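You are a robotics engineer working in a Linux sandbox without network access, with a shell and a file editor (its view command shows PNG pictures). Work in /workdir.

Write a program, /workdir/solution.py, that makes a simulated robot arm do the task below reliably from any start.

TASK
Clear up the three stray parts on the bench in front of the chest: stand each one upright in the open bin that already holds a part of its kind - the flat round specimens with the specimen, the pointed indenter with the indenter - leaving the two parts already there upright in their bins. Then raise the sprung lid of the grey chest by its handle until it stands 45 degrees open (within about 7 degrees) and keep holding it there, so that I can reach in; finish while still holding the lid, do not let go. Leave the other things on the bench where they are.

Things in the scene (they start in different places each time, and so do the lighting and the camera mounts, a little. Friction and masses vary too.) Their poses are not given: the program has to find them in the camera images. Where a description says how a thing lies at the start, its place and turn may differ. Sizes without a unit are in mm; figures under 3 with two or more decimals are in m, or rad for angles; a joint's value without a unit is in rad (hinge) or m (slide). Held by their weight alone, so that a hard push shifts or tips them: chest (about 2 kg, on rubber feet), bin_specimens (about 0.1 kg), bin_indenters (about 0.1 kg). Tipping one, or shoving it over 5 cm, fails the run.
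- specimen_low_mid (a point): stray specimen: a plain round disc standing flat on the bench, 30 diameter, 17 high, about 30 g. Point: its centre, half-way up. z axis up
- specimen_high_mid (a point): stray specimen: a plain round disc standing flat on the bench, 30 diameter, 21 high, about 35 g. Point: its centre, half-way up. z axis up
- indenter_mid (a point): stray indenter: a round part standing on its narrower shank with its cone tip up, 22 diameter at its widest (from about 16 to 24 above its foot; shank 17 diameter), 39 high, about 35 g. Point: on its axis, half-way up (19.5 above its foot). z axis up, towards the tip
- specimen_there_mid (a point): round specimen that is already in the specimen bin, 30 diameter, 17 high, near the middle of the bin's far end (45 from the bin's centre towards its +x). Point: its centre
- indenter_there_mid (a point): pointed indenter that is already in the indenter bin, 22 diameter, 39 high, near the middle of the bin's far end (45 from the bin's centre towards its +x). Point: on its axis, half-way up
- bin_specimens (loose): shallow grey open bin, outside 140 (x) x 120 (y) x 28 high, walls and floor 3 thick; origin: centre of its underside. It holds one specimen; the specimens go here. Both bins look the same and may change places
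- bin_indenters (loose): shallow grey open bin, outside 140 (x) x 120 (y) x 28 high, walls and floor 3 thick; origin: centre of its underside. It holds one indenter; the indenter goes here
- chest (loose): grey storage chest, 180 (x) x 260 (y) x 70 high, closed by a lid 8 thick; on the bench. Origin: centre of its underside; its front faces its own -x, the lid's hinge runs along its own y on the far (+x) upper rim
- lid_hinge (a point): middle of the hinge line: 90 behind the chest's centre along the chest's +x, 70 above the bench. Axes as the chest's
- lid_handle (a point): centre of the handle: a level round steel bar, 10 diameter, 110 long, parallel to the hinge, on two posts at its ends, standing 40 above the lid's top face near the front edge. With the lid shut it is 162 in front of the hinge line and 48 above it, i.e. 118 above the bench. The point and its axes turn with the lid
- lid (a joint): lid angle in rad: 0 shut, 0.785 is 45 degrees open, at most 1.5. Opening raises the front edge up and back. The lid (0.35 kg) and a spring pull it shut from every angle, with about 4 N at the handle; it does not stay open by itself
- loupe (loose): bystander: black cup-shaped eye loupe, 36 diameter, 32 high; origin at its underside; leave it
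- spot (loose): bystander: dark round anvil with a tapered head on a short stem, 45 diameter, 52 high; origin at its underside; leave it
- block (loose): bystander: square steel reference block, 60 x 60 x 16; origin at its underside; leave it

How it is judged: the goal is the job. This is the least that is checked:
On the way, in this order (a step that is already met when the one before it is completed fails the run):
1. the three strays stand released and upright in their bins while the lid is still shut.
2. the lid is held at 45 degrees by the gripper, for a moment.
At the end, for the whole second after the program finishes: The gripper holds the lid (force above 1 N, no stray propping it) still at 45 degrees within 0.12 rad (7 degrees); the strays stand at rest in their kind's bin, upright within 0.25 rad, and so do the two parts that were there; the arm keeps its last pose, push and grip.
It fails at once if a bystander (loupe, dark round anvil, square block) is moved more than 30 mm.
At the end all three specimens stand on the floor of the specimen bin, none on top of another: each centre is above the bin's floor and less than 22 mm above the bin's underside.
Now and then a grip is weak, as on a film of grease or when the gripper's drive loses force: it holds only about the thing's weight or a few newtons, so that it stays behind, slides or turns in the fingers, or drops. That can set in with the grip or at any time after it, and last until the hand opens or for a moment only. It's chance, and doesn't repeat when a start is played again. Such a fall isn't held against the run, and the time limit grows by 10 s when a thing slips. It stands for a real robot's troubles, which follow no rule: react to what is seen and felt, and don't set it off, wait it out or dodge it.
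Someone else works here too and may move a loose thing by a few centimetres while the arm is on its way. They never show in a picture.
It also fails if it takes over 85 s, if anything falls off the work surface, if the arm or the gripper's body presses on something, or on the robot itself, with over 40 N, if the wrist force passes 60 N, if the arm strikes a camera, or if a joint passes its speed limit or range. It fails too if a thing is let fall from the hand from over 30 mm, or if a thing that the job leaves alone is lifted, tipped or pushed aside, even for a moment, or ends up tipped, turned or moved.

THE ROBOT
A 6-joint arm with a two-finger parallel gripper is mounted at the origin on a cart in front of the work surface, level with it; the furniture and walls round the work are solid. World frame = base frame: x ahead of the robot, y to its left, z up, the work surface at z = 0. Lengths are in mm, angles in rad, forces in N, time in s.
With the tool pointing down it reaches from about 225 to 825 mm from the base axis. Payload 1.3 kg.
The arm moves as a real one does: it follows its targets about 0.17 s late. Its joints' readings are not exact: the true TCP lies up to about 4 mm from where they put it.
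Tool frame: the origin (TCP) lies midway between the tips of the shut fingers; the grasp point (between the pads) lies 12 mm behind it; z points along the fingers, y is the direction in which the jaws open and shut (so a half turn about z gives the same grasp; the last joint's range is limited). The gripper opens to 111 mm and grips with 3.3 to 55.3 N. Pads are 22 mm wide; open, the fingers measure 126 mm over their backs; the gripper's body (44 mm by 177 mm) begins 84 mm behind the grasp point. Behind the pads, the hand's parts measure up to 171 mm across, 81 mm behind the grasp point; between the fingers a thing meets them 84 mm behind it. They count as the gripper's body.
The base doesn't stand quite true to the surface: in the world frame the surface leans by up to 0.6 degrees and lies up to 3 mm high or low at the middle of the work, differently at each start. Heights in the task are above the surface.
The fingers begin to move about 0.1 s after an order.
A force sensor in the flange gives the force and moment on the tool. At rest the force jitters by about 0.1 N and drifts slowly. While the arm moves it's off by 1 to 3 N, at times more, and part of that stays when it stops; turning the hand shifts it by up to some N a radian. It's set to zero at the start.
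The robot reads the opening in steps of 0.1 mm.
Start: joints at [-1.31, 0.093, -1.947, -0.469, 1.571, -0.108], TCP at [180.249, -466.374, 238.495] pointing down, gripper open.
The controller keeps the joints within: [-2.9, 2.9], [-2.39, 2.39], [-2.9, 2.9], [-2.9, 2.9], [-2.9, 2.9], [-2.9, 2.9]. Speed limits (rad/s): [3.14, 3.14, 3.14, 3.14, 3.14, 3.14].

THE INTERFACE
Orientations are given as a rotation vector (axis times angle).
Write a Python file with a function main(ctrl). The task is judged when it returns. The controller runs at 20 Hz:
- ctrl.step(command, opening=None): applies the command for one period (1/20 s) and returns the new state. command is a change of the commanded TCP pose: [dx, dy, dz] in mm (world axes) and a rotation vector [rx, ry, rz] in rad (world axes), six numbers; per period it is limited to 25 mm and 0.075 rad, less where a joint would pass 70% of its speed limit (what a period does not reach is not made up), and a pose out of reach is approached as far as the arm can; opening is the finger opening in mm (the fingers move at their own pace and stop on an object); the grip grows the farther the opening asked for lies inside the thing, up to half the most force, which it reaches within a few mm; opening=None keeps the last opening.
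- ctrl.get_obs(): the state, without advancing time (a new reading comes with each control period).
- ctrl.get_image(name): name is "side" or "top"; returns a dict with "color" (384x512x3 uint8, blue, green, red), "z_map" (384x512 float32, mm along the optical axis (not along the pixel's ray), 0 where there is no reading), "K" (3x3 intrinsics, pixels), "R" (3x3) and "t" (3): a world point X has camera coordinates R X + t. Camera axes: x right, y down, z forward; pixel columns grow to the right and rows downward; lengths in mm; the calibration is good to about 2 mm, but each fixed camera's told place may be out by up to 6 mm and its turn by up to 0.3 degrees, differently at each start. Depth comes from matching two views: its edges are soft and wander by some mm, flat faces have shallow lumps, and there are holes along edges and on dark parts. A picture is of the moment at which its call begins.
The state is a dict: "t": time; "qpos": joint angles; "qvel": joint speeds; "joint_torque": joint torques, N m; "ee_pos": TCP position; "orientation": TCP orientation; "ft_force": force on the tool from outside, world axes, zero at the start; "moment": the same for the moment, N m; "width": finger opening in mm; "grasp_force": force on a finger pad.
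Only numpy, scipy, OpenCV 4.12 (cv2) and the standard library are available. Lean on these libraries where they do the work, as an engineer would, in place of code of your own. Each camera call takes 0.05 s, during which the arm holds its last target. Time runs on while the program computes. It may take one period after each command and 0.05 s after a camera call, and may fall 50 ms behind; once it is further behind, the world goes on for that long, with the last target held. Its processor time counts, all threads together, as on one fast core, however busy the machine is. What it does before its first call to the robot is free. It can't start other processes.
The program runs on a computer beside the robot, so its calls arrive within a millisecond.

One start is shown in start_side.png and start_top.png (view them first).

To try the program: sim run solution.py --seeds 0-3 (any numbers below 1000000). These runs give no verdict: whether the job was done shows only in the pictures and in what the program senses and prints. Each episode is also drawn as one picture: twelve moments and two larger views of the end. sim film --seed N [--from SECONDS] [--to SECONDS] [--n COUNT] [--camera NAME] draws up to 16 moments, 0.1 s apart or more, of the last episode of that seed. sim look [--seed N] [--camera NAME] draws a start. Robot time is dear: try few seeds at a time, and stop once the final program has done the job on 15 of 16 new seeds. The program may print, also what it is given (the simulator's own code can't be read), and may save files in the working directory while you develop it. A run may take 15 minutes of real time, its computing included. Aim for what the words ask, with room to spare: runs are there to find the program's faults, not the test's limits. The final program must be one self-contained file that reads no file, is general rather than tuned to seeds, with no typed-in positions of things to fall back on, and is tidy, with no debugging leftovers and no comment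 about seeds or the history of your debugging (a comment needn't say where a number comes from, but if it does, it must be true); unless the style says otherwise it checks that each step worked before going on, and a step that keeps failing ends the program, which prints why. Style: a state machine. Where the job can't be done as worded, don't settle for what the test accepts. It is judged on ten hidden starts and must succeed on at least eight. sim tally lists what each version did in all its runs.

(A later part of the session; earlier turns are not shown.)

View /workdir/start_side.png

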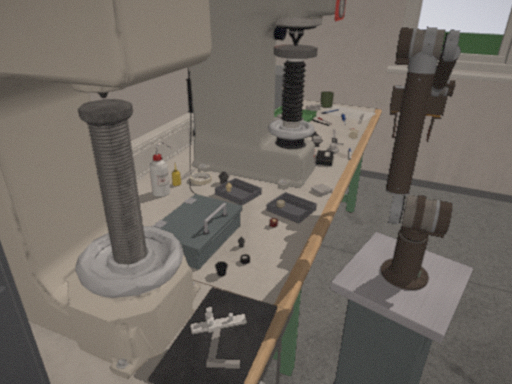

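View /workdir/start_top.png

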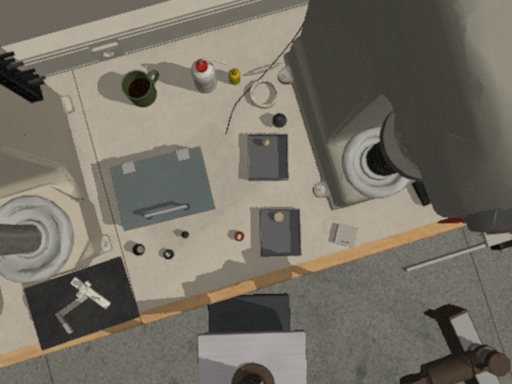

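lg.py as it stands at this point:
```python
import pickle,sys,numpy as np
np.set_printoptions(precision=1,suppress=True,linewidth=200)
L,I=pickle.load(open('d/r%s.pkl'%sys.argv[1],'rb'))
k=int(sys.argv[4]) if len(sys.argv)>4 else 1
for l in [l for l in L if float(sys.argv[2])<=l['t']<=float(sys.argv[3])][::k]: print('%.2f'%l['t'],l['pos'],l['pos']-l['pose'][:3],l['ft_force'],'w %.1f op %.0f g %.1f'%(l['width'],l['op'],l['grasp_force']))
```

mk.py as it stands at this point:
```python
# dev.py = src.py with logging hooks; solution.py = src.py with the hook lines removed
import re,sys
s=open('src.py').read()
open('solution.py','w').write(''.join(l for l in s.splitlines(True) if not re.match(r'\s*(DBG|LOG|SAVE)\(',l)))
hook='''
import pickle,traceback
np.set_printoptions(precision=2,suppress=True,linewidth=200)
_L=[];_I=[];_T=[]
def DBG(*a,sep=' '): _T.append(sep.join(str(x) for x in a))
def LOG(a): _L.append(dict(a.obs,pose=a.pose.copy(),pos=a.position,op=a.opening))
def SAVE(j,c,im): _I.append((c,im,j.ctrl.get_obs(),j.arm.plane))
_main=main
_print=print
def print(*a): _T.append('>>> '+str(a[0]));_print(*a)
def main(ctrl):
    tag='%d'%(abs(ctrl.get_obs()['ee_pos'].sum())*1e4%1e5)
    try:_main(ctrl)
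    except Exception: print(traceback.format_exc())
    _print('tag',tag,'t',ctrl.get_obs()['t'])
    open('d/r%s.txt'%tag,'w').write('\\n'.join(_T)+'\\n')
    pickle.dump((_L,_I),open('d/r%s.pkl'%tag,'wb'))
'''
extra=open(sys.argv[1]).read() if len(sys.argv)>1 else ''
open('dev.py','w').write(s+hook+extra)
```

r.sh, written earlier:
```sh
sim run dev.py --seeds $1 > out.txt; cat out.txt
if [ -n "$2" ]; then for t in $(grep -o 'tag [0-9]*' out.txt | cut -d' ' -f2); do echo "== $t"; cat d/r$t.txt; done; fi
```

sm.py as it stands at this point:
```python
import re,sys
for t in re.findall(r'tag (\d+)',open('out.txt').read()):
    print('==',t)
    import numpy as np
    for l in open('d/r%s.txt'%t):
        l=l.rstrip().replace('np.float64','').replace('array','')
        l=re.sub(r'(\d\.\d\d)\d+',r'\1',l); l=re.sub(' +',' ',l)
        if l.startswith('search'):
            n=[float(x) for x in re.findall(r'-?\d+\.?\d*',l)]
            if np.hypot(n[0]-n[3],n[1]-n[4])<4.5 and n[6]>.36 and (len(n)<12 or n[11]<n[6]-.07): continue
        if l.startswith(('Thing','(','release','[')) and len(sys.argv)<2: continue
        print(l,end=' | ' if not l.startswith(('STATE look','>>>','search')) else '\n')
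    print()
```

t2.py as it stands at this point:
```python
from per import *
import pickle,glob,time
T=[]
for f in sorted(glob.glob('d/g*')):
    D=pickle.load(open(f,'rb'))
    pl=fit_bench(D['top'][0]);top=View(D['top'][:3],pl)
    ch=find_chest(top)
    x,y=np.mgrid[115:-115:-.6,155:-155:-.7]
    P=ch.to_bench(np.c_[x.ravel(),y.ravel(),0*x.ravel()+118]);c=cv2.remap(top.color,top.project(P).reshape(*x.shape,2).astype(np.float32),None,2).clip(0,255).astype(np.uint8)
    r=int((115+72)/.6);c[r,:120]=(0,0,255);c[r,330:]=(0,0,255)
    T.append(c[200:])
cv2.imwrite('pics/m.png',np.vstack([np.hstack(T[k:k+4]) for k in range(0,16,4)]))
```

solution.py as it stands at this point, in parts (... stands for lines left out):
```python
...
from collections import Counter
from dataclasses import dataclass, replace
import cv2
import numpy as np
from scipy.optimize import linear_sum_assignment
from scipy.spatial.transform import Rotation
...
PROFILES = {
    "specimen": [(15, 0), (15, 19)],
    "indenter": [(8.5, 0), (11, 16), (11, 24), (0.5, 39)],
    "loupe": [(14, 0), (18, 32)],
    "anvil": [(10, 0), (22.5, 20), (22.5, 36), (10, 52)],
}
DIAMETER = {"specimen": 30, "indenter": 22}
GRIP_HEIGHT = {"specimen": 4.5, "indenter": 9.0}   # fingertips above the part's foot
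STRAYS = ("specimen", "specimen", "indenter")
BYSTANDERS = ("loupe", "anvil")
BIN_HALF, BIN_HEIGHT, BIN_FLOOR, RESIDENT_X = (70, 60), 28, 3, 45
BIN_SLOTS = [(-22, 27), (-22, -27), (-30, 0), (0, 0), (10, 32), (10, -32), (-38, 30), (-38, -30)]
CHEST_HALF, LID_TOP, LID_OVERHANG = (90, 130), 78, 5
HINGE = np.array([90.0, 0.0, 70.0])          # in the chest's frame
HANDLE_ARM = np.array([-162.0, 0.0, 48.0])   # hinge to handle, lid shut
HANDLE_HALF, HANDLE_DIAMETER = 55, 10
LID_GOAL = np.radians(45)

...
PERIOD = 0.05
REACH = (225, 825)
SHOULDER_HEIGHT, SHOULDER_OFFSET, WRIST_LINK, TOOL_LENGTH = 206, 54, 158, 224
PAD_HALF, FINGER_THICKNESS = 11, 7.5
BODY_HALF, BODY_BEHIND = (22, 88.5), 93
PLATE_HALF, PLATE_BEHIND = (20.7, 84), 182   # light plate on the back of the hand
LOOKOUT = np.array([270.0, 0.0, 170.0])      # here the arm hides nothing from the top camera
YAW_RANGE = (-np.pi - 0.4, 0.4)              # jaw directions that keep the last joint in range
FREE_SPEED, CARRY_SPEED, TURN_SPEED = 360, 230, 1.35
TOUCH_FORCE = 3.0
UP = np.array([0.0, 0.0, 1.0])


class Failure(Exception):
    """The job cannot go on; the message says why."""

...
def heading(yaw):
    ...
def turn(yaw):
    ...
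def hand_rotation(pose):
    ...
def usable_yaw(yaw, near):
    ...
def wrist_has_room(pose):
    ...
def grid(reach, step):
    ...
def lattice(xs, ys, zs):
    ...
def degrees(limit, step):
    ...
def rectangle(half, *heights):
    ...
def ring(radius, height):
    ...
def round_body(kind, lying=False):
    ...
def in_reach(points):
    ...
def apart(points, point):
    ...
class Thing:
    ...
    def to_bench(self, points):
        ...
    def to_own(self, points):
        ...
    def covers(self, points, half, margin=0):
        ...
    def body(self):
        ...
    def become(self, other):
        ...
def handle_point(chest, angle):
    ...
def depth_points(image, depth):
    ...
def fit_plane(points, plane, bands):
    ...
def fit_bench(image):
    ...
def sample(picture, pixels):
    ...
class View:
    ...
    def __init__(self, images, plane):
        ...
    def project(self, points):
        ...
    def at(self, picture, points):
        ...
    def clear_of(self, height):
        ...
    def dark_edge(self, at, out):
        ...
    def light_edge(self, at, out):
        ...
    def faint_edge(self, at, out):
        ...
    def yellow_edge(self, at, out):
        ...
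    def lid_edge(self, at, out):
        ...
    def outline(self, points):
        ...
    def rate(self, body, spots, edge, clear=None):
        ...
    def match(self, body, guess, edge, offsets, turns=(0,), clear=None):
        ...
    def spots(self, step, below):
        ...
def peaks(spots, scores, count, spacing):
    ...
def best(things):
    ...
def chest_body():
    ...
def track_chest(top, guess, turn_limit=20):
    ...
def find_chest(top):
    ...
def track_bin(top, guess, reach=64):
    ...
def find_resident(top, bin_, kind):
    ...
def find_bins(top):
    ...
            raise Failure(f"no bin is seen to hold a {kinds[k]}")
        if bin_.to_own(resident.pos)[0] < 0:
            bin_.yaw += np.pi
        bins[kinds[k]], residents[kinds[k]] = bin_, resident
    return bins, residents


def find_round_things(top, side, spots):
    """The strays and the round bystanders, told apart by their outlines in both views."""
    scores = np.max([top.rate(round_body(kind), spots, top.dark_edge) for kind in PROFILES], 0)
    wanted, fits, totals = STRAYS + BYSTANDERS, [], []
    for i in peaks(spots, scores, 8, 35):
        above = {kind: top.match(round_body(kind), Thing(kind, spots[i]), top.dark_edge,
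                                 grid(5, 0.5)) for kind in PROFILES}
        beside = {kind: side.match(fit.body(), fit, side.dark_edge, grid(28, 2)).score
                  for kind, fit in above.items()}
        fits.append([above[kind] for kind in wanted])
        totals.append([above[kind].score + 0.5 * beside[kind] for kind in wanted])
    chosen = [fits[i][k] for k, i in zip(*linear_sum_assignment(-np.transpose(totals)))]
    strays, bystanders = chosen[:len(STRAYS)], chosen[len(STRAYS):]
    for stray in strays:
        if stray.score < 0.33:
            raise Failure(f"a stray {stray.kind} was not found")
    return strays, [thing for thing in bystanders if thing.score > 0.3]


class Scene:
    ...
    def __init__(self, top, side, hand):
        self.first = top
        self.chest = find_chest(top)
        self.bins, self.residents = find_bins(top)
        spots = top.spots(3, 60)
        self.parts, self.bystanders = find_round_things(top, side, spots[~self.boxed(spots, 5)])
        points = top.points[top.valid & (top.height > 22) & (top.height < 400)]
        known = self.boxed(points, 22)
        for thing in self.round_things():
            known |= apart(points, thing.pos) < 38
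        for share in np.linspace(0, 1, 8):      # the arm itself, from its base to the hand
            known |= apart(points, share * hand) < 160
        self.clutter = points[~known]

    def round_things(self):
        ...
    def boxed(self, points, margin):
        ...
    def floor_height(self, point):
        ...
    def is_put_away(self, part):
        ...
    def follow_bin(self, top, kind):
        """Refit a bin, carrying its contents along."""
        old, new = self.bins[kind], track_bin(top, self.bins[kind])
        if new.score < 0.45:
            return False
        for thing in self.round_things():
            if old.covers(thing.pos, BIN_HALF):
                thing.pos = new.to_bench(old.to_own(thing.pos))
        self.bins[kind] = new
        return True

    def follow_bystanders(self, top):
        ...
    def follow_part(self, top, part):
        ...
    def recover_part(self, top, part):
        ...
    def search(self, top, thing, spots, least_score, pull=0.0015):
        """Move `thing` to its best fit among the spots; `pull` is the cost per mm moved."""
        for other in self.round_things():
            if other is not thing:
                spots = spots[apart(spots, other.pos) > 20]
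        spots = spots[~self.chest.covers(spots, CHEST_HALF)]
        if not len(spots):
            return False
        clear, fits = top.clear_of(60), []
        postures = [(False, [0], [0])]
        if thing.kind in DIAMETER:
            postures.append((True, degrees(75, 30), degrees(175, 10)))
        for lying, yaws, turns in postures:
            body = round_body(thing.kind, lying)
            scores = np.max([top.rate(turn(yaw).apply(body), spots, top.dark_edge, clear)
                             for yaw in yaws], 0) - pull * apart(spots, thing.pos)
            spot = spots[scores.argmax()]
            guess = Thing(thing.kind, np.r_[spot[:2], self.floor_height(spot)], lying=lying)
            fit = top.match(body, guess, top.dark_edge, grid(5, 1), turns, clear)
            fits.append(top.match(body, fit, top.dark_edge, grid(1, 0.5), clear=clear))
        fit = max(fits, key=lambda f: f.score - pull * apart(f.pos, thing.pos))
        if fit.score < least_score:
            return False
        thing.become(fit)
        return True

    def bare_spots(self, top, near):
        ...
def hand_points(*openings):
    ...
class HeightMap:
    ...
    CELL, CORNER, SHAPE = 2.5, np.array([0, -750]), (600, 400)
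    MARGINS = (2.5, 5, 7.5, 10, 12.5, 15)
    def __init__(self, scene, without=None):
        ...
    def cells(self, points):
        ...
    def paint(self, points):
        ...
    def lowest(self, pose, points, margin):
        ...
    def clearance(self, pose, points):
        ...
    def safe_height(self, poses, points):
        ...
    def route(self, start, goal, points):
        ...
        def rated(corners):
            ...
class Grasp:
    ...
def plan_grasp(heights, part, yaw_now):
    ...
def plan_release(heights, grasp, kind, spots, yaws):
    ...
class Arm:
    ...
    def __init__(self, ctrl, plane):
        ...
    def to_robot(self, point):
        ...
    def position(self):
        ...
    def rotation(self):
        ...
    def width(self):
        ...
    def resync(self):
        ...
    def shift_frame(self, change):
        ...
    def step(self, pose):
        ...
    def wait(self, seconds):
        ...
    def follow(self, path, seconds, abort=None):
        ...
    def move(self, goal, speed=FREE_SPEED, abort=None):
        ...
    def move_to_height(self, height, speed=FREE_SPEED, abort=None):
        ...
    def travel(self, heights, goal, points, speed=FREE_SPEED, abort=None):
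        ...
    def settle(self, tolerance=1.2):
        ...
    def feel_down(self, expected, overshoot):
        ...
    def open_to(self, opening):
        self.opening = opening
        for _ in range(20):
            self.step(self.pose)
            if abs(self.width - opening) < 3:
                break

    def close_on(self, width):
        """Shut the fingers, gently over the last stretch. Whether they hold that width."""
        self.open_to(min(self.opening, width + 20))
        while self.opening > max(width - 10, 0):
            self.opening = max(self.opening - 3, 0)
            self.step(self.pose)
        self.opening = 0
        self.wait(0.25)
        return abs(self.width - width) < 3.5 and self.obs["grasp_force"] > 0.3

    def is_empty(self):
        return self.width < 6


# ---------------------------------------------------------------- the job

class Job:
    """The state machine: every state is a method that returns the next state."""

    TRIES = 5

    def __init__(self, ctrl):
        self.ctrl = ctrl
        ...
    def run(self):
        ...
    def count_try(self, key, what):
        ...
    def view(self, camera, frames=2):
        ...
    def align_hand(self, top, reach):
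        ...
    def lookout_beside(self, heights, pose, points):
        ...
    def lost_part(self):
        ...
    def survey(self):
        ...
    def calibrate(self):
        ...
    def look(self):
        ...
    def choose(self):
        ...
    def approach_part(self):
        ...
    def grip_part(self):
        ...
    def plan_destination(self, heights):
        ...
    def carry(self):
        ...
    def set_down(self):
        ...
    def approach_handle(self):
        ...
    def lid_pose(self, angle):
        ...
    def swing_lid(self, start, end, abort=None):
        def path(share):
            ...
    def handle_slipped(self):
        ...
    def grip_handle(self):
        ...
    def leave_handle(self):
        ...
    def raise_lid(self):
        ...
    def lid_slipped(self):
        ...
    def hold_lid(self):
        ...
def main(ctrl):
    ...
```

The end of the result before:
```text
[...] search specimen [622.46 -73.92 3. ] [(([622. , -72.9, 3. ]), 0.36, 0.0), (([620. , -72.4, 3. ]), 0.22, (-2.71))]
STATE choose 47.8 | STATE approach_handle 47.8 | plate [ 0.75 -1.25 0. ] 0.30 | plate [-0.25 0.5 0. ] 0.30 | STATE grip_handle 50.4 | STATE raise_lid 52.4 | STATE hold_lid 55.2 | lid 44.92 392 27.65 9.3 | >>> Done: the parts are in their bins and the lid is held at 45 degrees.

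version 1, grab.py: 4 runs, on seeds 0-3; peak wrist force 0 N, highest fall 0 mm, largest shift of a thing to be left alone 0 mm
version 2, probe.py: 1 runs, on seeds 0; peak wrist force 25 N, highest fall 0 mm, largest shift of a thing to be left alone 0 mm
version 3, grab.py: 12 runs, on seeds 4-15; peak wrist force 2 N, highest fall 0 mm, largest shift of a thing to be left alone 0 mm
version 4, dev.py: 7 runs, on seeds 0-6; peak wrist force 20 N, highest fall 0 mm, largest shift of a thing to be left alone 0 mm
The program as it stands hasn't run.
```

```bash
cd /workdir; python3 lg.py 30570 21.3 22.6; echo; python3 lg.py 30570 28 32 2; echo;  python3 lg.py 69881 12.3 16.4 2; grep -E "^(Thing|\(|release)" d/r69881.txt | cut -c1-150
```

View /workdir/pics/film_24_2.png

```text
21.30 [493.4 140.4   4.4] [-0.1 -0.1 -0.1] [0.2 0.2 0.4] w 45.6 op 38 g 0.0
21.35 [493.4 140.4   4.4] [-0.1 -0.1 -0.1] [0.3 0.4 0.3] w 42.8 op 35 g 0.0
21.40 [493.4 140.4   4.4] [-0.1 -0.1 -0.1] [0.5 0.5 0.2] w 39.8 op 32 g 0.0
21.45 [493.4 140.4   4.4] [-0.1 -0.1 -0.1] [0.3 0.3 0.4] w 36.8 op 29 g 0.0
21.50 [493.4 140.4   4.4] [-0.1 -0.1 -0.1] [0.1 0.1 0.6] w 33.8 op 26 g 0.0
21.55 [493.4 140.4   4.4] [-0.1 -0.1 -0.1] [0.4 0.5 0.5] w 30.8 op 23 g 0.0
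21.60 [493.4 140.4   4.4] [-0.1 -0.1 -0.1] [0.1 0.1 0.7] w 29.4 op 20 g 27.7
21.65 [493.4 140.4   4.4] [-0.1 -0.1 -0.1] [0.3 0.4 0.5] w 29.4 op 0 g 27.6
21.70 [493.4 140.4   4.4] [-0.1 -0.1 -0.1] [0.3 0.1 0.6] w 29.4 op 0 g 27.6
21.75 [493.4 140.4   4.4] [-0.1 -0.1 -0.1] [0.4 0.3 0.6] w 29.4 op 0 g 27.6
21.80 [493.4 140.4   4.4] [-0.1 -0.1 -0.1] [0.3 0.2 0.7] w 29.8 op 0 g 6.5
21.85 [493.4 140.4   4.4] [-0.1 -0.1 -0.1] [0.3 0.2 0.5] w 29.8 op 0 g 3.6
22.01 [493.4 140.4   4.4] [-0.1 -0.1 -1.8] [0.6 0.2 0.4] w 29.9 op 0 g 3.3
22.06 [493.4 140.4   4.4] [-0.1 -0.1 -6.3] [0.  0.3 0.2] w 29.9 op 0 g 3.3
22.11 [493.4 140.4   4.4] [ -0.1  -0.1 -12.7] [0.6 0.4 0.6] w 29.8 op 0 g 3.3
22.16 [492.  140.1   4.4] [ -1.5  -0.4 -20.1] [ 1.1  0.6 -0.8] w 29.8 op 0 g 3.3
22.21 [490.3 139.7   6.6] [ -3.2  -0.8 -25.3] [ 0.4  0.2 -1.9] w 29.8 op 0 g 3.3
22.26 [490.3 139.6  12.2] [ -3.2  -0.9 -26. ] [ 1.2  0.7 -0.4] w 29.8 op 0 g 3.3
22.31 [489.6 139.6  18.1] [ -3.9  -0.9 -24.7] [ 0.9  0.1 -0.9] w 29.5 op 0 g 3.3
22.36 [488.9 139.5  23.8] [ -4.6  -1.  -20.7] [-0.1 -0.1 -0.4] w 17.7 op 0 g 0.0
22.41 [489.3 139.5  29.5] [ -4.   -0.2 -15. ] [ 0.   0.1 -0.1] w 6.3 op 0 g 0.0
22.46 [489.8 139.6  34. ] [ -2.7   2.2 -10.5] [ 0.8 -0.2  0.1] w 2.2 op 0 g 0.0
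22.51 [490.1 139.7  37.2] [-1.4  2.9 -7.9] [ 0.2 -0.   0.4] w 0.8 op 0 g 0.0
22.56 [489.9 139.9  39.3] [ 1.5  5.  -7.5] [0.5 0.2 0.2] w 0.5 op 0 g 0.0

28.03 [489.2 139.5   4.4] [-0.1 -0.1 -0.1] [0.5 0.4 0.5] w 39.8 op 32 g 0.0
28.13 [489.2 139.5   4.4] [-0.1 -0.1 -0.1] [0.5 0.4 0.3] w 33.8 op 26 g 0.0
28.23 [489.2 139.5   4.4] [-0.1 -0.1 -0.1] [0.4 0.4 0.7] w 29.4 op 20 g 27.7
28.33 [489.2 139.5   4.4] [-0.1 -0.1 -0.1] [0.6 0.1 0.3] w 29.4 op 0 g 27.6
28.43 [489.2 139.5   4.4] [-0.1 -0.1 -0.1] [0.1 0.3 0.2] w 29.6 op 0 g 11.6
28.63 [489.2 139.5   4.4] [-0.1 -0.1 -1.8] [0.4 0.5 0.4] w 29.9 op 0 g 2.9
28.73 [489.2 139.5   4.4] [ -0.1  -0.1 -12.7] [0.4 0.4 0.6] w 29.9 op 0 g 2.9
28.83 [486.1 138.8   6.7] [ -3.1  -0.8 -25.2] [ 0.2  0.6 -1.9] w 29.8 op 0 g 2.9
28.93 [485.3 138.7  18.1] [ -4.   -0.9 -24.7] [ 0.2  0.2 -0.2] w 29.3 op 0 g 27.6
29.03 [484.7 138.6  29.3] [ -4.3  -0.2 -15.2] [ 0.7 -0.1  0.2] w 29.3 op 0 g 27.6
29.13 [485.6 138.7  37. ] [-1.6  5.8 -7.6] [ 0.3  0.3 -0.3] w 29.3 op 0 g 27.6
29.23 [486.3 137.8  41.1] [ 2.6 15.8 -3.5] [-0.4  0.5 -1.3] w 29.3 op 0 g 27.6
29.33 [486.7 129.3  44.3] [ 7.6 22.3 -0.4] [ 0.1 -0.1 -0.1] w 29.3 op 0 g 27.6
29.43 [482.2 116.4  44.2] [ 8.7 27.3 -0.5] [ 0.4  1.2 -0.6] w 29.3 op 0 g 27.6
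29.53 [477.4 100.   44.6] [10.2 31.2 -0.2] [ 0.7  0.3 -0.9] w 29.3 op 0 g 27.6
29.63 [471.7  81.3  44.8] [11.2 33.8 -0.2] [ 1.3  0.1 -0.5] w 29.3 op 0 g 27.6
29.73 [465.5  60.8  45. ] [11.7 35.  -0.1] [-0.   1.3 -0.5] w 29.3 op 0 g 27.6
29.83 [459.   39.5  45.2] [11.7 34.6 -0. ] [-0.4  0.3 -0.2] w 29.3 op 0 g 27.6
29.93 [452.5  18.1  45.3] [11.2 32.5  0. ] [-0.2 -0.4 -0.7] w 29.3 op 0 g 27.6
30.03 [446.1  -3.2  45.5] [ 9.9 27.8  0.1] [-0.1  0.3 -0.6] w 29.3 op 0 g 27.6
30.13 [440.1 -23.3  45.6] [ 8.  20.7  0.2] [-0.4  0.4 -1.1] w 29.3 op 0 g 27.6
30.23 [434.8 -41.5  45.8] [ 5.4 11.1  0.3] [-1.5 -0.7 -0. ] w 29.3 op 0 g 27.6
30.33 [431.3 -51.1  45.8] [2.8 4.5 0.3] [-0.8 -0.2  0. ] w 29.3 op 0 g 27.6
30.43 [429.2 -56.3  45.7] [ 0.7 -0.7  0.2] [-0.4 -0.6 -0.4] w 29.3 op 0 g 27.6
30.73 [428.3 -56.4  45.5] [ 0.2  0.1 -0. ] [-0.8 -0.2 -0.4] w 29.3 op 0 g 27.6
30.82 [428.1 -56.3  45.4] [ 1.1  2.7 -0.1] [-0.6 -0.1 -0.5] w 29.3 op 0 g 27.6
30.93 [427.6 -56.6  45.2] [0.6 2.4 5.9] [-0.7 -0.4 -0.6] w 29.3 op 0 g 27.7
31.02 [429.1 -58.7  45.5] [ 2.1  0.3 17.8] [-1.3 -0.9  0.2] w 29.3 op 0 g 27.6
31.12 [428.4 -58.6  37.1] [ 1.4  0.4 15.6] [-1.  -0.8 -0.6] w 29.3 op 0 g 27.7
31.23 [428.1 -58.8  29.1] [1.1 0.2 9.8] [-0.9 -0.3  0.2] w 29.3 op 0 g 27.6
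31.32 [427.8 -58.9  23.9] [0.8 0.1 6.8] [-1.5 -0.2 -0.3] w 29.3 op 0 g 27.6
31.43 [427.5 -59.   20.2] [0.5 0.  5.3] [-1.1 -0.6  0.6] w 29.3 op 0 g 27.6
31.52 [427.3 -59.   17.2] [ 0.3 -0.   4.5] [-1.  -0.2 -0.4] w 29.3 op 0 g 27.7
31.62 [427.1 -59.   14.5] [ 0.1 -0.   4. ] [-1.1 -0.5 -0.3] w 29.3 op 0 g 27.6
31.73 [427.  -59.   12.1] [-0.  -0.   2.6] [-1.5 -0.7  0.2] w 29.3 op 0 g 27.6
31.82 [428.1 -59.5  11.8] [ 1.1 -0.5 -0.3] [-3.6  0.3  7.7] w 29.3 op 0 g 27.7
31.93 [428.2 -59.6  11.7] [ 1.2 -0.6 -0.4] [-3.5  0.1  7.5] w 29.3 op 46 g 27.7

12.34 [430.    9.2   4.4] [ 1.   0.2 -0.1] [ 0.3 -0.2  0.2] w 45.6 op 38 g 0.0
12.44 [430.    9.2   4.4] [ 1.   0.2 -0.1] [ 0.5 -0.3  0.2] w 39.8 op 32 g 0.0
12.54 [430.    9.2   4.4] [ 1.   0.2 -0.1] [ 0.2 -0.1  0.5] w 33.8 op 26 g 0.0
12.64 [430.    9.3   4.4] [ 1.   0.3 -0.1] [-0.  -0.5  0.8] w 29.4 op 20 g 27.6
12.74 [430.    9.3   4.4] [ 1.   0.3 -0.1] [ 0.2 -0.   0.5] w 29.4 op 0 g 27.6
12.84 [430.    9.3   4.4] [ 1.   0.3 -0.1] [ 0.7 -0.2  0.5] w 29.4 op 0 g 27.6
13.04 [430.    9.3   4.4] [ 1.   0.3 -1.8] [ 0.3 -0.2  0.5] w 29.4 op 0 g 27.6
13.14 [429.9   9.3   4.4] [  0.9   0.3 -12.8] [ 0.9 -0.2  1.5] w 29.4 op 0 g 27.6
13.24 [427.    9.6   7.9] [ -2.    0.6 -23.9] [ 0.2  0.1 -1.8] w 29.4 op 0 g 27.6
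13.34 [425.1  10.1  18.5] [ -3.9   1.1 -24.3] [-0.1 -0.1 -1.6] w 29.4 op 0 g 27.6
13.44 [425.7  10.1  30.3] [ -3.1   2.3 -14.2] [ 0.1  0.2 -0.3] w 29.4 op 0 g 27.6
13.54 [425.8   9.8  37. ] [-1.4 10.5 -7.6] [-0.5  0.8 -0.5] w 29.4 op 0 g 27.6
13.64 [425.9   4.5  40.4] [ 1.7 20.  -4.3] [ 0.4  0.5 -0.1] w 29.4 op 0 g 27.6
13.74 [426.7  -7.1  43.1] [ 6.1 27.6 -1.8] [-0.1 -0.3 -1.1] w 29.4 op 0 g 27.6
13.84 [425.6 -23.7  44.5] [ 9.1 32.3 -0.5] [ 0.3 -0.5 -0.1] w 29.4 op 0 g 27.6
13.94 [421.6 -43.1  44.4] [ 9.3 34.1 -0.8] [ 0.2  0.7 -0.2] w 29.4 op 0 g 27.6
14.04 [417.8 -64.   44.7] [ 9.2 32.3 -0.7] [-0.3 -0.1 -0.3] w 29.4 op 0 g 27.6
14.14 [413.8 -84.3  44.9] [ 8.  27.  -0.6] [ 0.7 -0.2  0.4] w 29.4 op 0 g 27.6
14.24 [ 409.2 -103.    45. ] [ 5.  16.7 -0.4] [-0.9 -0.5 -0.5] w 29.4 op 0 g 27.6
14.34 [ 404.3 -119.6   45.3] [ 0.3  1.2 -0.2] [-0.8 -2.7 -1.5] w 29.4 op 0 g 27.6
14.44 [ 404.5 -120.1   45.2] [ 0.5  0.8 -0.3] [-0.2 -0.5 -0. ] w 29.4 op 0 g 27.6
14.72 [ 404.4 -120.7   45.2] [-1.8 -2.8 -0.3] [ 0.1 -0.3 -0.4] w 29.4 op 0 g 27.6
14.82 [ 404.3 -120.7   45.2] [-2.7 -3.9  1.5] [-0.9 -0.5 -0.6] w 29.4 op 0 g 27.6
14.92 [ 406.3 -120.2   45.8] [-0.6 -3.3 12.3] [-1.3 -0.7  0.5] w 29.9 op 0 g 2.8
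15.02 [ 408.8 -118.    40.3] [ 1.9 -1.1 17. ] [-1.2 -1.1  0. ] w 29.2 op 0 g 27.7
15.12 [ 412.  -115.7   32.4] [ 5.1  1.1 12. ] [-1.  -0.4  0.1] w 29.2 op 0 g 27.6
15.22 [ 411.6 -116.4   26.1] [4.7 0.5 7.9] [-0.1 -0.3 -0.6] w 29.2 op 0 g 27.7
15.32 [ 410.2 -116.8   21.8] [3.3 0.  5.8] [-0.7 -0.4  0.5] w 29.2 op 0 g 27.7
15.42 [ 409.7 -115.7   18.5] [2.8 1.1 4.7] [-0.  -0.8  0.2] w 29.2 op 0 g 27.6
15.52 [ 409.5 -114.8   15.7] [2.5 2.1 4.1] [-0.6 -0.8  0.4] w 29.2 op 0 g 27.6
15.62 [ 409.4 -114.3   13.2] [2.4 2.5 3.2] [-0.4 -0.7  0.3] w 29.2 op 0 g 27.6
15.72 [ 411.  -115.6   13.1] [ 4.1  1.3 -0.3] [-1.8  0.3  9.6] w 29.2 op 0 g 27.7
15.82 [ 411.2 -115.8   13.1] [ 4.3  1.1 -0.3] [-1.4  0.6  8.6] w 29.2 op 46 g 27.7
15.92 [ 407.2 -115.8   10.6] [ 0.3  1.1 -2.9] [-1.5  0.5 -0. ] w 39.0 op 46 g 0.0
16.02 [ 406.3 -116.2   10. ] [-0.6  0.7 -5.4] [-0.8 -1.1 -0. ] w 45.1 op 46 g 0.0
16.12 [ 406.4 -116.    11.9] [ -0.5   0.9 -15.8] [-0.4 -0.6 -0.3] w 45.9 op 46 g 0.0
16.22 [ 405.  -115.4   19.1] [ -1.9   1.4 -25.1] [-0.3 -1.2 -0.3] w 46.0 op 46 g 0.0
16.32 [ 404.3 -115.1   31.7] [ -2.6   1.8 -24.8] [-0.6 -0.5 -0.1] w 46.0 op 46 g 0.0
Thing(kind='chest', pos=array([555.01, 170.59,   0.  ]), yaw=np.float64(-0.1832595714594046), lying=False, score=0.1875011920928955)
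('specimen', Thing(kind='bin', pos=array([ 423., -150.,    0.]), yaw=np.float64(-0.10471975511965978), lying=False, score=0.9031173586845398))
('indenter', Thing(kind='bin', pos=array([602., -95.,   0.]), yaw=np.float64(-0.08726646259971649), lying=False, score=0.9011299014091492))
Thing(kind='specimen', pos=array([435.5, 332.5,   0. ]), yaw=0.0, lying=False, score=0.526528000831604)
Thing(kind='specimen', pos=array([429.5,   9. ,   0. ]), yaw=0.0, lying=False, score=0.46757829189300537)
Thing(kind='indenter', pos=array([414., 143.,   0.]), yaw=0.0, lying=False, score=0.5517337918281555)
Thing(kind='loupe', pos=array([399.5, 237. ,   0. ]), yaw=0.0, lying=False, score=0.49063539505004883)
Thing(kind='anvil', pos=array([747. , -41.5,   0. ]), yaw=0.0, lying=False, score=0.44201910495758057)
Thing(kind='specimen', pos=array([ 468.75, -150.7 ,    3.  ]), yaw=0.0, lying=False, score=0.8184833526611328)
Thing(kind='indenter', pos=array([649.83, -93.92,   3.  ]), yaw=0.0, lying=False, score=0.9343259930610657)
release [ 403.94 -120.85    7.5    -3.25    0.  ]
Thing(kind='bin', pos=array([ 426., -146.,    0.]), yaw=np.float64(-0.10471975511965978), lying=False, score=0.9191417694091797)
release [ 406.94 -116.85    7.5    -3.25    0.  ]
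release [582.44 -66.19  12.    -3.23   0.  ]
Thing(kind='bin', pos=array([604., -91.,   0.]), yaw=np.float64(-0.08726646259971649), lying=False, score=0.9361933469772339)
release [584.44 -62.19  12.    -3.23   0.  ]
release [ 397.3  -174.55    7.5    -3.25    0.  ]
Thing(kind='bin', pos=array([ 425., -147.,    0.]), yaw=np.float64(-0.0698131700797732), lying=False, score=0.9412567019462585)
release [ 401.17 -172.4     7.5    -3.21    0.  ]
Thing(kind='chest', pos=array([555.04, 170.46,   0.  ]), yaw=np.float64(-0.1832595714594046), lying=False, score=0.18721680343151093)
Thing(kind='chest', pos=array([556.58, 174.28,   0.  ]), yaw=np.float64(-0.2181661564992912), lying=False, score=0.13195118308067322)
```

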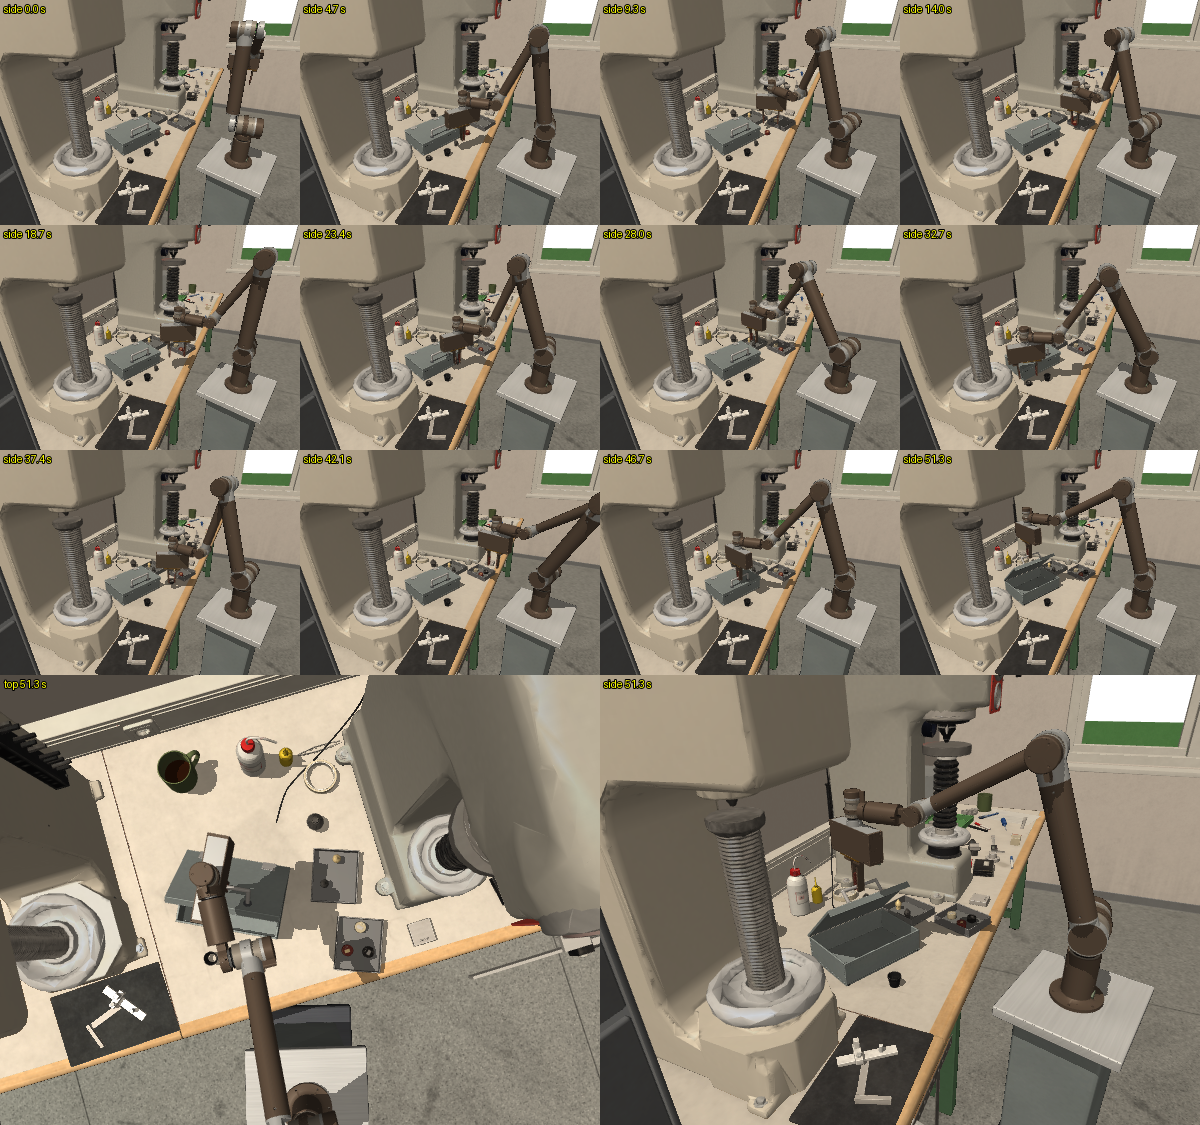

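```bash
cd /workdir; python3 - <<'E'
s=open('src.py').read()
def rep(a,b):
    global s
    assert s.count(a)==1,a
    s=s.replace(a,b)
rep('''        for thing in self.round_things():
            if old.covers(thing.pos, BIN_HALF):
''','''        moved = apart(new.pos, old.pos) > 8 or abs(new.yaw - old.yaw) > 0.1
        for thing in self.round_things():
            if moved and old.covers(thing.pos, BIN_HALF):
''')
rep('Refit a bin, carrying its contents along.','Refit a bin; if it has been moved, its contents have gone with it.')
a=s.index("        clear, fits = top.clear_of(60), []"); b=s.index("        if fit.score < least_score")
s=s[:a]+'''        clear, fits = top.clear_of(60), []
        for lying in (False, True) if thing.kind in DIAMETER else (False,):
            body = round_body(thing.kind, lying)
            scores = np.max([top.rate(turn(yaw).apply(body), spots, top.dark_edge, clear)
                             for yaw in (degrees(165, 30) if lying else [0])], 0)
            for i in peaks(spots, scores - pull * apart(spots, thing.pos), 2, 20):
                pos = np.r_[spots[i, :2], self.floor_height(spots[i])]
                fit = refine(top, Thing(thing.kind, pos, lying=lying), clear)
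                rival = LOOKALIKE.get(thing.kind)
                if not rival or refine(top, Thing(rival, fit.pos), clear).score < fit.score:
                    fits.append(fit)
        if not fits:
            return False
        fit = max(fits, key=lambda f: f.score - pull * apart(f.pos, thing.pos) - 0.03 * f.lying)
        DBG('search', thing.kind, thing.pos, [(f.pos.round(1), round(f.score, 2), round(f.yaw, 2) if f.lying else 9) for f in sorted(fits, key=lambda f: (f is not fit, -f.score))[:2]])
'''+s[b:]
rep('''def find_round_things(''','''def refine(top, guess, clear=None):
    """The best fit of a dark round thing close to a guess."""
    turns = degrees(175, 10) if guess.lying else [0]
    fit = top.match(guess.body(), guess, top.dark_edge, grid(5, 1), turns, clear)
    return top.match(fit.body(), fit, top.dark_edge, grid(1, 0.5), clear=clear)


def find_round_things(''')
rep('''        above = {kind: top.match(round_body(kind), Thing(kind, spots[i]), top.dark_edge,
                                 grid(5, 0.5)) for kind in PROFILES}
''','''        above = {kind: refine(top, Thing(kind, spots[i])) for kind in PROFILES}
''')
rep('''BYSTANDERS = ("loupe", "anvil")
''','''BYSTANDERS = ("loupe", "anvil")
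LOOKALIKE = {"specimen": "loupe", "loupe": "specimen"}
''')
a=s.index("    def close_on("); b=s.index("    def is_empty")
s=s[:a]+'''    def close_on(self, width):
        """Shut the fingers, gently over the last stretch; a grip that feels weak is taken
        again. Whether they hold something of that width."""
        for _ in range(3):
            self.open_to(width + 20 if self.opening > width + 20 else width + 10)
            while self.opening > max(width - 10, 0):
                self.opening = max(self.opening - 3, 0)
                self.step(self.pose)
            self.opening = 0
            self.wait(0.25)
            if abs(self.width - width) > 4:
                return False
            if self.obs["grasp_force"] > FIRM_GRIP:
                return True
            print("The grip feels weak; taking hold again.")
        return False

'''+s[b:]
rep("TOUCH_FORCE = 3.0","TOUCH_FORCE, FIRM_GRIP = 3, 15")
open('src.py','w').write(s)
E
cat > inj.py <<'E'
_carry=Job.carry;_step=Arm.step
_J=dict(t=None,done=False)
def carry(self):
    if not _J['done'] and self.part.kind==KIND:
        _J['done']=True;r=np.random.default_rng(int(abs(self.part.pos[0])*100))
        _J['t']=self.arm.obs['t']+r.uniform(.7,1.7)
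    return _carry(self)
def step(self,pose):
    if _J['t'] and _J['t']<=self.obs['t']<_J['t']+.2:
        o=self.opening;self.opening=DIAMETER[KIND]+3;_step(self,pose);self.opening=o;DBG('INJECT',self.position)
    else:_step(self,pose)
Job.carry=carry;Arm.step=step
E
(echo "KIND='indenter'"; cat inj.py) > inj_i.py; (echo "KIND='specimen'"; cat inj.py) > inj_s.py
python3 mk.py inj_i.py; sh r.sh 8-11; python3 sm.py
```

```text
seed 8: ran (18.51 s, 1.66 s of it while the program computed)
  peaks (forces smoothed over 0.04 s; joint_speed as a share of its limit): {'wrist_N': 11.2, 'joint_speed': 0.48}; upsets: ['specimen_low was moved 16 mm at 4.1 s']
  printed:
    The indenter slipped out of the fingers; looking for it.
    Stopped: there is no room to grasp the indenter.
    tag 58523 t 17.1583
seed 9: ran (55.42 s, 3.07 s of it while the program computed)
  peaks (forces smoothed over 0.04 s; joint_speed as a share of its limit): {'wrist_N': 11.9, 'joint_speed': 0.51}; upsets: ['specimen_low was moved 22 mm at 3.9 s']
  printed:
    The indenter slipped out of the fingers; looking for it.
    Stopped: there is no room to set the indenter down.
    tag 28363 t 54.0667
seed 10: ran (45.39 s, 2.54 s of it while the program computed)
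  peaks (forces smoothed over 0.04 s; joint_speed as a share of its limit): {'wrist_N': 9.79, 'joint_speed': 0.56}
  printed:
    The indenter slipped out of the fingers; looking for it.
    Stopped: there is no room to set the indenter down.
    tag 66339 t 44.0917
seed 11: ran (33.17 s, 2.32 s of it while the program computed)
  peaks (forces smoothed over 0.04 s; joint_speed as a share of its limit): {'wrist_N': 10.17, 'joint_speed': 0.45}
  printed:
    The indenter slipped out of the fingers; looking for it.
    Stopped: there is no room to set the indenter down.
    tag 70952 t 31.8667
seed 8 drawn, picture: /workdir/pics/film_28_8.png
seed 9 drawn, picture: /workdir/pics/film_28_9.png
seed 10 drawn, picture: /workdir/pics/film_28_10.png
seed 11 drawn, picture: /workdir/pics/film_28_11.png
4 run
== 58523
STATE survey 0.0 | STATE calibrate 1.16 | plate [0.75 1. 0. ] 0.40 | touch -3.09 [450. 210. 0. -2. 0.] | STATE choose 6.96 | STATE approach_part 6.96 | plate [0. 0.75 0. ] 0.42 | side 0.36 0.31 | STATE grip_part 9.47 | grip 20.6 27.65 [ 0.97 -0.28 0.11] | STATE carry 11.57 | INJECT [411.18 48.71 49.44] | INJECT [410.82 41.07 49.49] | INJECT [410.51 33.53 49.61] | INJECT [410.3 26.32 49.79] | STATE set_down 13.82 | >>> The indenter slipped out of the fingers; looking for it.
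STATE look 14.22
search specimen [364. 244. 0.] [(([373. , 256.5, 0. ]), 0.58, 9), (([374., 255., 0.]), 0.41, (-1.31))]
search indenter [407.89 1.5 0. ] [(([401.9, -58.5, 3. ]), 0.45, (-1.31)), (([403.4, -60. , 3. ]), 0.41, 9)]
STATE choose 15.7 | STATE approach_part 15.7 | plate [ 1.25 -2. 0. ] 0.35 | search indenter [401.89 -58.5 3. ] [(([401.9, -58.5, 3. ]), 0.46, (-1.13)), (([403.4, -60. , 3. ]), 0.42, 9)]
>>> Stopped: there is no room to grasp the indenter.

== 28363
STATE survey 0.0 | STATE calibrate 1.18 | plate [-6.25 -3.5 0. ] 0.40 | touch 1.04 [430. 150. 0. -2. 0.] | STATE choose 6.38 | STATE approach_part 6.38 | plate [ 0. -0.75 0. ] 0.35 | side 0.42 0.42 | STATE grip_part 8.59 | grip 29.40 27.64 [ 0.84 0.17 -0.08] | STATE carry 10.69 | STATE set_down 12.92 | set 3.68 7.50 29.90 | STATE look 15.52
search specimen [440. 45.5 0. ] [(([421., 35., 0.]), 0.57, 9), (([404., 43., 0.]), 0.1, 9)]
STATE choose 17.56 | STATE approach_part 17.56 | plate [-0.25 0.25 0. ] 0.25 | side 0.40 0.36 | STATE grip_part 19.97 | grip 29.2 27.64 [ 0.81 0.5 -0.05] | STATE carry 21.77 | STATE set_down 23.96 | set 7.96 7.5 29.2 | STATE look 26.11
STATE choose 28.11 | STATE approach_part 28.11 | plate [0.5 0.5 0. ] 0.39 | side 0.35 0.37 | STATE grip_part 31.07 | grip 20.5 27.65 [ 0.59 0.79 -0.06] | STATE carry 33.17 | INJECT [395.17 182.05 49.55] | INJECT [398.75 171.79 49.59] | INJECT [402.45 161.38 49.69] | INJECT [406.29 150.87 49.87] | >>> The indenter slipped out of the fingers; looking for it.
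STATE look 35.33
search indenter [425.98 86.27 0. ] [(([357. , 130.8, 0. ]), 0.39, (0.44)), (([359.5, 131.8, 0. ]), 0.32, 9)]
STATE choose 36.67 | STATE approach_part 36.67 | side 0.35 0.26 | STATE grip_part 39.23 | grip 20.7 27.59 [ 0.7 0.83 -0.06] | STATE carry 41.42 | STATE set_down 43.38 | set 3.76 4.0 20.7 | STATE look 45.38
search indenter [320. 210. 0.] [(([317., 217., 0.]), 0.52, (2.36)), (([317., 217., 0.]), 0.43, 9)]
STATE choose 46.87 | STATE approach_part 46.87 | plate [-1. -1. 0.] 0.52 | side 0.40 0.29 | STATE grip_part 49.77 | resync [ 1.05 0.6 -1.93] 0.00 | grip 20.6 27.64 [-0.47 0.06 0.59] | STATE carry 54.02 | >>> Stopped: there is no room to set the indenter down.

== 66339
STATE survey 0.0 | STATE calibrate 1.19 | plate [-0.25 -2.75 0. ] 0.32 | touch -1.83 [460. 120. 0. -2. 0.] | STATE choose 6.64 | STATE approach_part 6.64 | plate [ 0.25 -0.75 0. ] 0.30 | side 0.35 0.29 | STATE grip_part 9.57 | grip 29.30 27.64 [ 0.84 -0.78 -0.02] | STATE carry 11.72 | STATE set_down 14.25 | set 6.91 7.50 29.30 | STATE look 16.5
STATE choose 17.78 | STATE approach_part 17.78 | plate [0.5 2. 0. ] 0.22 | side 0.25 0.26 | STATE grip_part 20.45 | grip 20.40 27.65 [ 0.92 -0.55 -0.04] | STATE carry 22.5 | INJECT [424.86 168.81 47.14] | INJECT [427.37 162.99 47.6 ] | INJECT [429.73 157.37 48.01] | INJECT [432.15 152.17 48.46] | >>> The indenter slipped out of the fingers; looking for it.
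STATE look 23.92
search indenter [454.13 143.28 0. ] [(([442.1, 105.3, 0. ]), 0.43, (-1.48)), (([443.1, 103.8, 0. ]), 0.37, 9)]
STATE choose 25.51 | STATE approach_part 25.51 | plate [ 0. -1.25 0. ] 0.29 | search indenter [442.13 105.28 0. ] [(([442.1, 105.8, 0. ]), 0.44, (-1.48)), (([443.1, 103.8, 0. ]), 0.37, 9)]
side 0.27 0.28 | STATE grip_part 27.91 | grip 20.6 27.64 [ 0.91 -0.58 -0.04] | STATE carry 30.01 | STATE set_down 33.46 | set 3.14 4.0 20.6 | STATE look 35.51
search indenter [340. 170. 0.] [(([341.5, 173. , 0. ]), 0.44, (2.01)), (([341.5, 174. , 0. ]), 0.37, 9)]
STATE choose 36.89 | STATE approach_part 36.89 | plate [0. 1.5 0. ] 0.28 | side 0.35 0.29 | STATE grip_part 39.89 | resync [-0.27 -2. -1.37] 0.00 | grip 20.40 27.65 [ 1.01 1.52 -0.89] | STATE carry 44.04 | >>> Stopped: there is no room to set the indenter down.

== 70952
STATE survey 0.0 | STATE calibrate 1.27 | plate [7.5 0.5 0. ] 0.32 | touch -5.01 [390. 150. 0. -2. 0.] | STATE choose 6.92 | STATE approach_part 6.92 | plate [0.5 0.5 0. ] 0.30 | side 0.25 0.30 | STATE grip_part 9.38 | grip 29.2 27.64 [ 0.47 0.39 -0.3 ] | STATE carry 11.38 | STATE set_down 13.35 | set 8.34 7.5 29.2 | STATE look 15.45
STATE choose 17.4 | STATE approach_part 17.4 | plate [0.25 0.25 0. ] 0.34 | side 0.32 0.35 | STATE grip_part 19.92 | grip 20.3 27.64 [ 0.53 0.88 -0.24] | STATE carry 21.92 | INJECT [411.93 43.66 48.53] | INJECT [411.15 32.73 48.6 ] | INJECT [410.32 21.02 48.7 ] | INJECT [409.48 9.32 48.9 ] | >>> The indenter slipped out of the fingers; looking for it.
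STATE look 23.42
search indenter [403.9 -51.57 0. ] [(([394.4, -8.6, 0. ]), 0.45, (-1.66)), (([394.9, -11.1, 0. ]), 0.37, 9)]
STATE choose 24.66 | STATE approach_part 24.66 | plate [-0.5 -3. 0. ] 0.31 | side 0.28 0.27 | STATE grip_part 27.77 | resync [ 0.68 0.07 -1.81] 0.01 | grip 20.6 27.65 [-0.43 0.25 1.09] | STATE carry 31.77 | >>> Stopped: there is no room to set the indenter down.
```

```bash
cd /workdir; cat > t5.py <<'E'
from dev import *
import builtins,sys,re,pickle
T=[]
for tag in sys.argv[1:]:
    L,I=pickle.load(open('d/r%s.pkl'%tag,'rb'));t=0
    for l in open('d/r%s.txt'%tag):
        if l.startswith('STATE'): st=l.split()[1];t=float(l.split()[2])
        if l.startswith('search') and st=='look':
            kind=l.split()[1];n=[float(x) for x in re.findall(r'-?\d+\.?\d*',l.replace('float64',''))]
            if n[7]==9: continue
            k=[i for i,x in enumerate(I) if x[2]['t']>t and x[0]=='top'][0]
            top=View(I[k][1],I[k][3]);th=Thing(kind,np.array(n[3:6]),n[7],True)
            row=[]
            ks=[i for i,x in enumerate(I) if i>k and x[0]=='side']
            for c,v in [(I[k][1],top)]+[(I[ks[0]][1],View(I[ks[0]][1],I[k][3]))] if ks else [(I[k][1],top)]*2:
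                col=np.mean([m['color'] for m in c],0);u,w=v.project(th.pos+[0,0,10]).round().astype(int)
                im=cv2.resize((255*(col[w-14:w+14,u-14:u+14]/200)**.6).clip(0,255).astype(np.uint8),None,fx=9,fy=9,interpolation=2)
                if not row:
                    h=cv2.convexHull(v.project(th.to_bench(th.body())).astype(np.float32));cv2.polylines(im,[((h-[u-14,w-14]+.5)*9).astype(np.int32)],True,(0,255,0))
                row.append(im)
            f=lambda y:top.match(th.body(),replace(th,yaw=th.yaw+y),top.dark_edge,grid(7,.5),degrees(20,5)).score
            builtins.print(tag,n[3:8],round(f(0),3),round(f(np.pi),3))
            T.append(np.vstack(row))
cv2.imwrite('pics/m.png',np.hstack(T))
E
python3 t5.py 58523 28363 66339 70952
```

View /workdir/pics/m.png

```text
58523 [401.9, -58.5, 3.0, 0.45, -1.31] 0.47 0.373
28363 [357.0, 130.8, 0.0, 0.39, 0.44] 0.397 0.483
28363 [317.0, 217.0, 0.0, 0.52, 2.36] 0.529 0.429
66339 [442.1, 105.3, 0.0, 0.43, -1.48] 0.441 0.358
66339 [341.5, 173.0, 0.0, 0.44, 2.01] 0.444 0.363
70952 [394.4, -8.6, 0.0, 0.45, -1.66] 0.456 0.375
```

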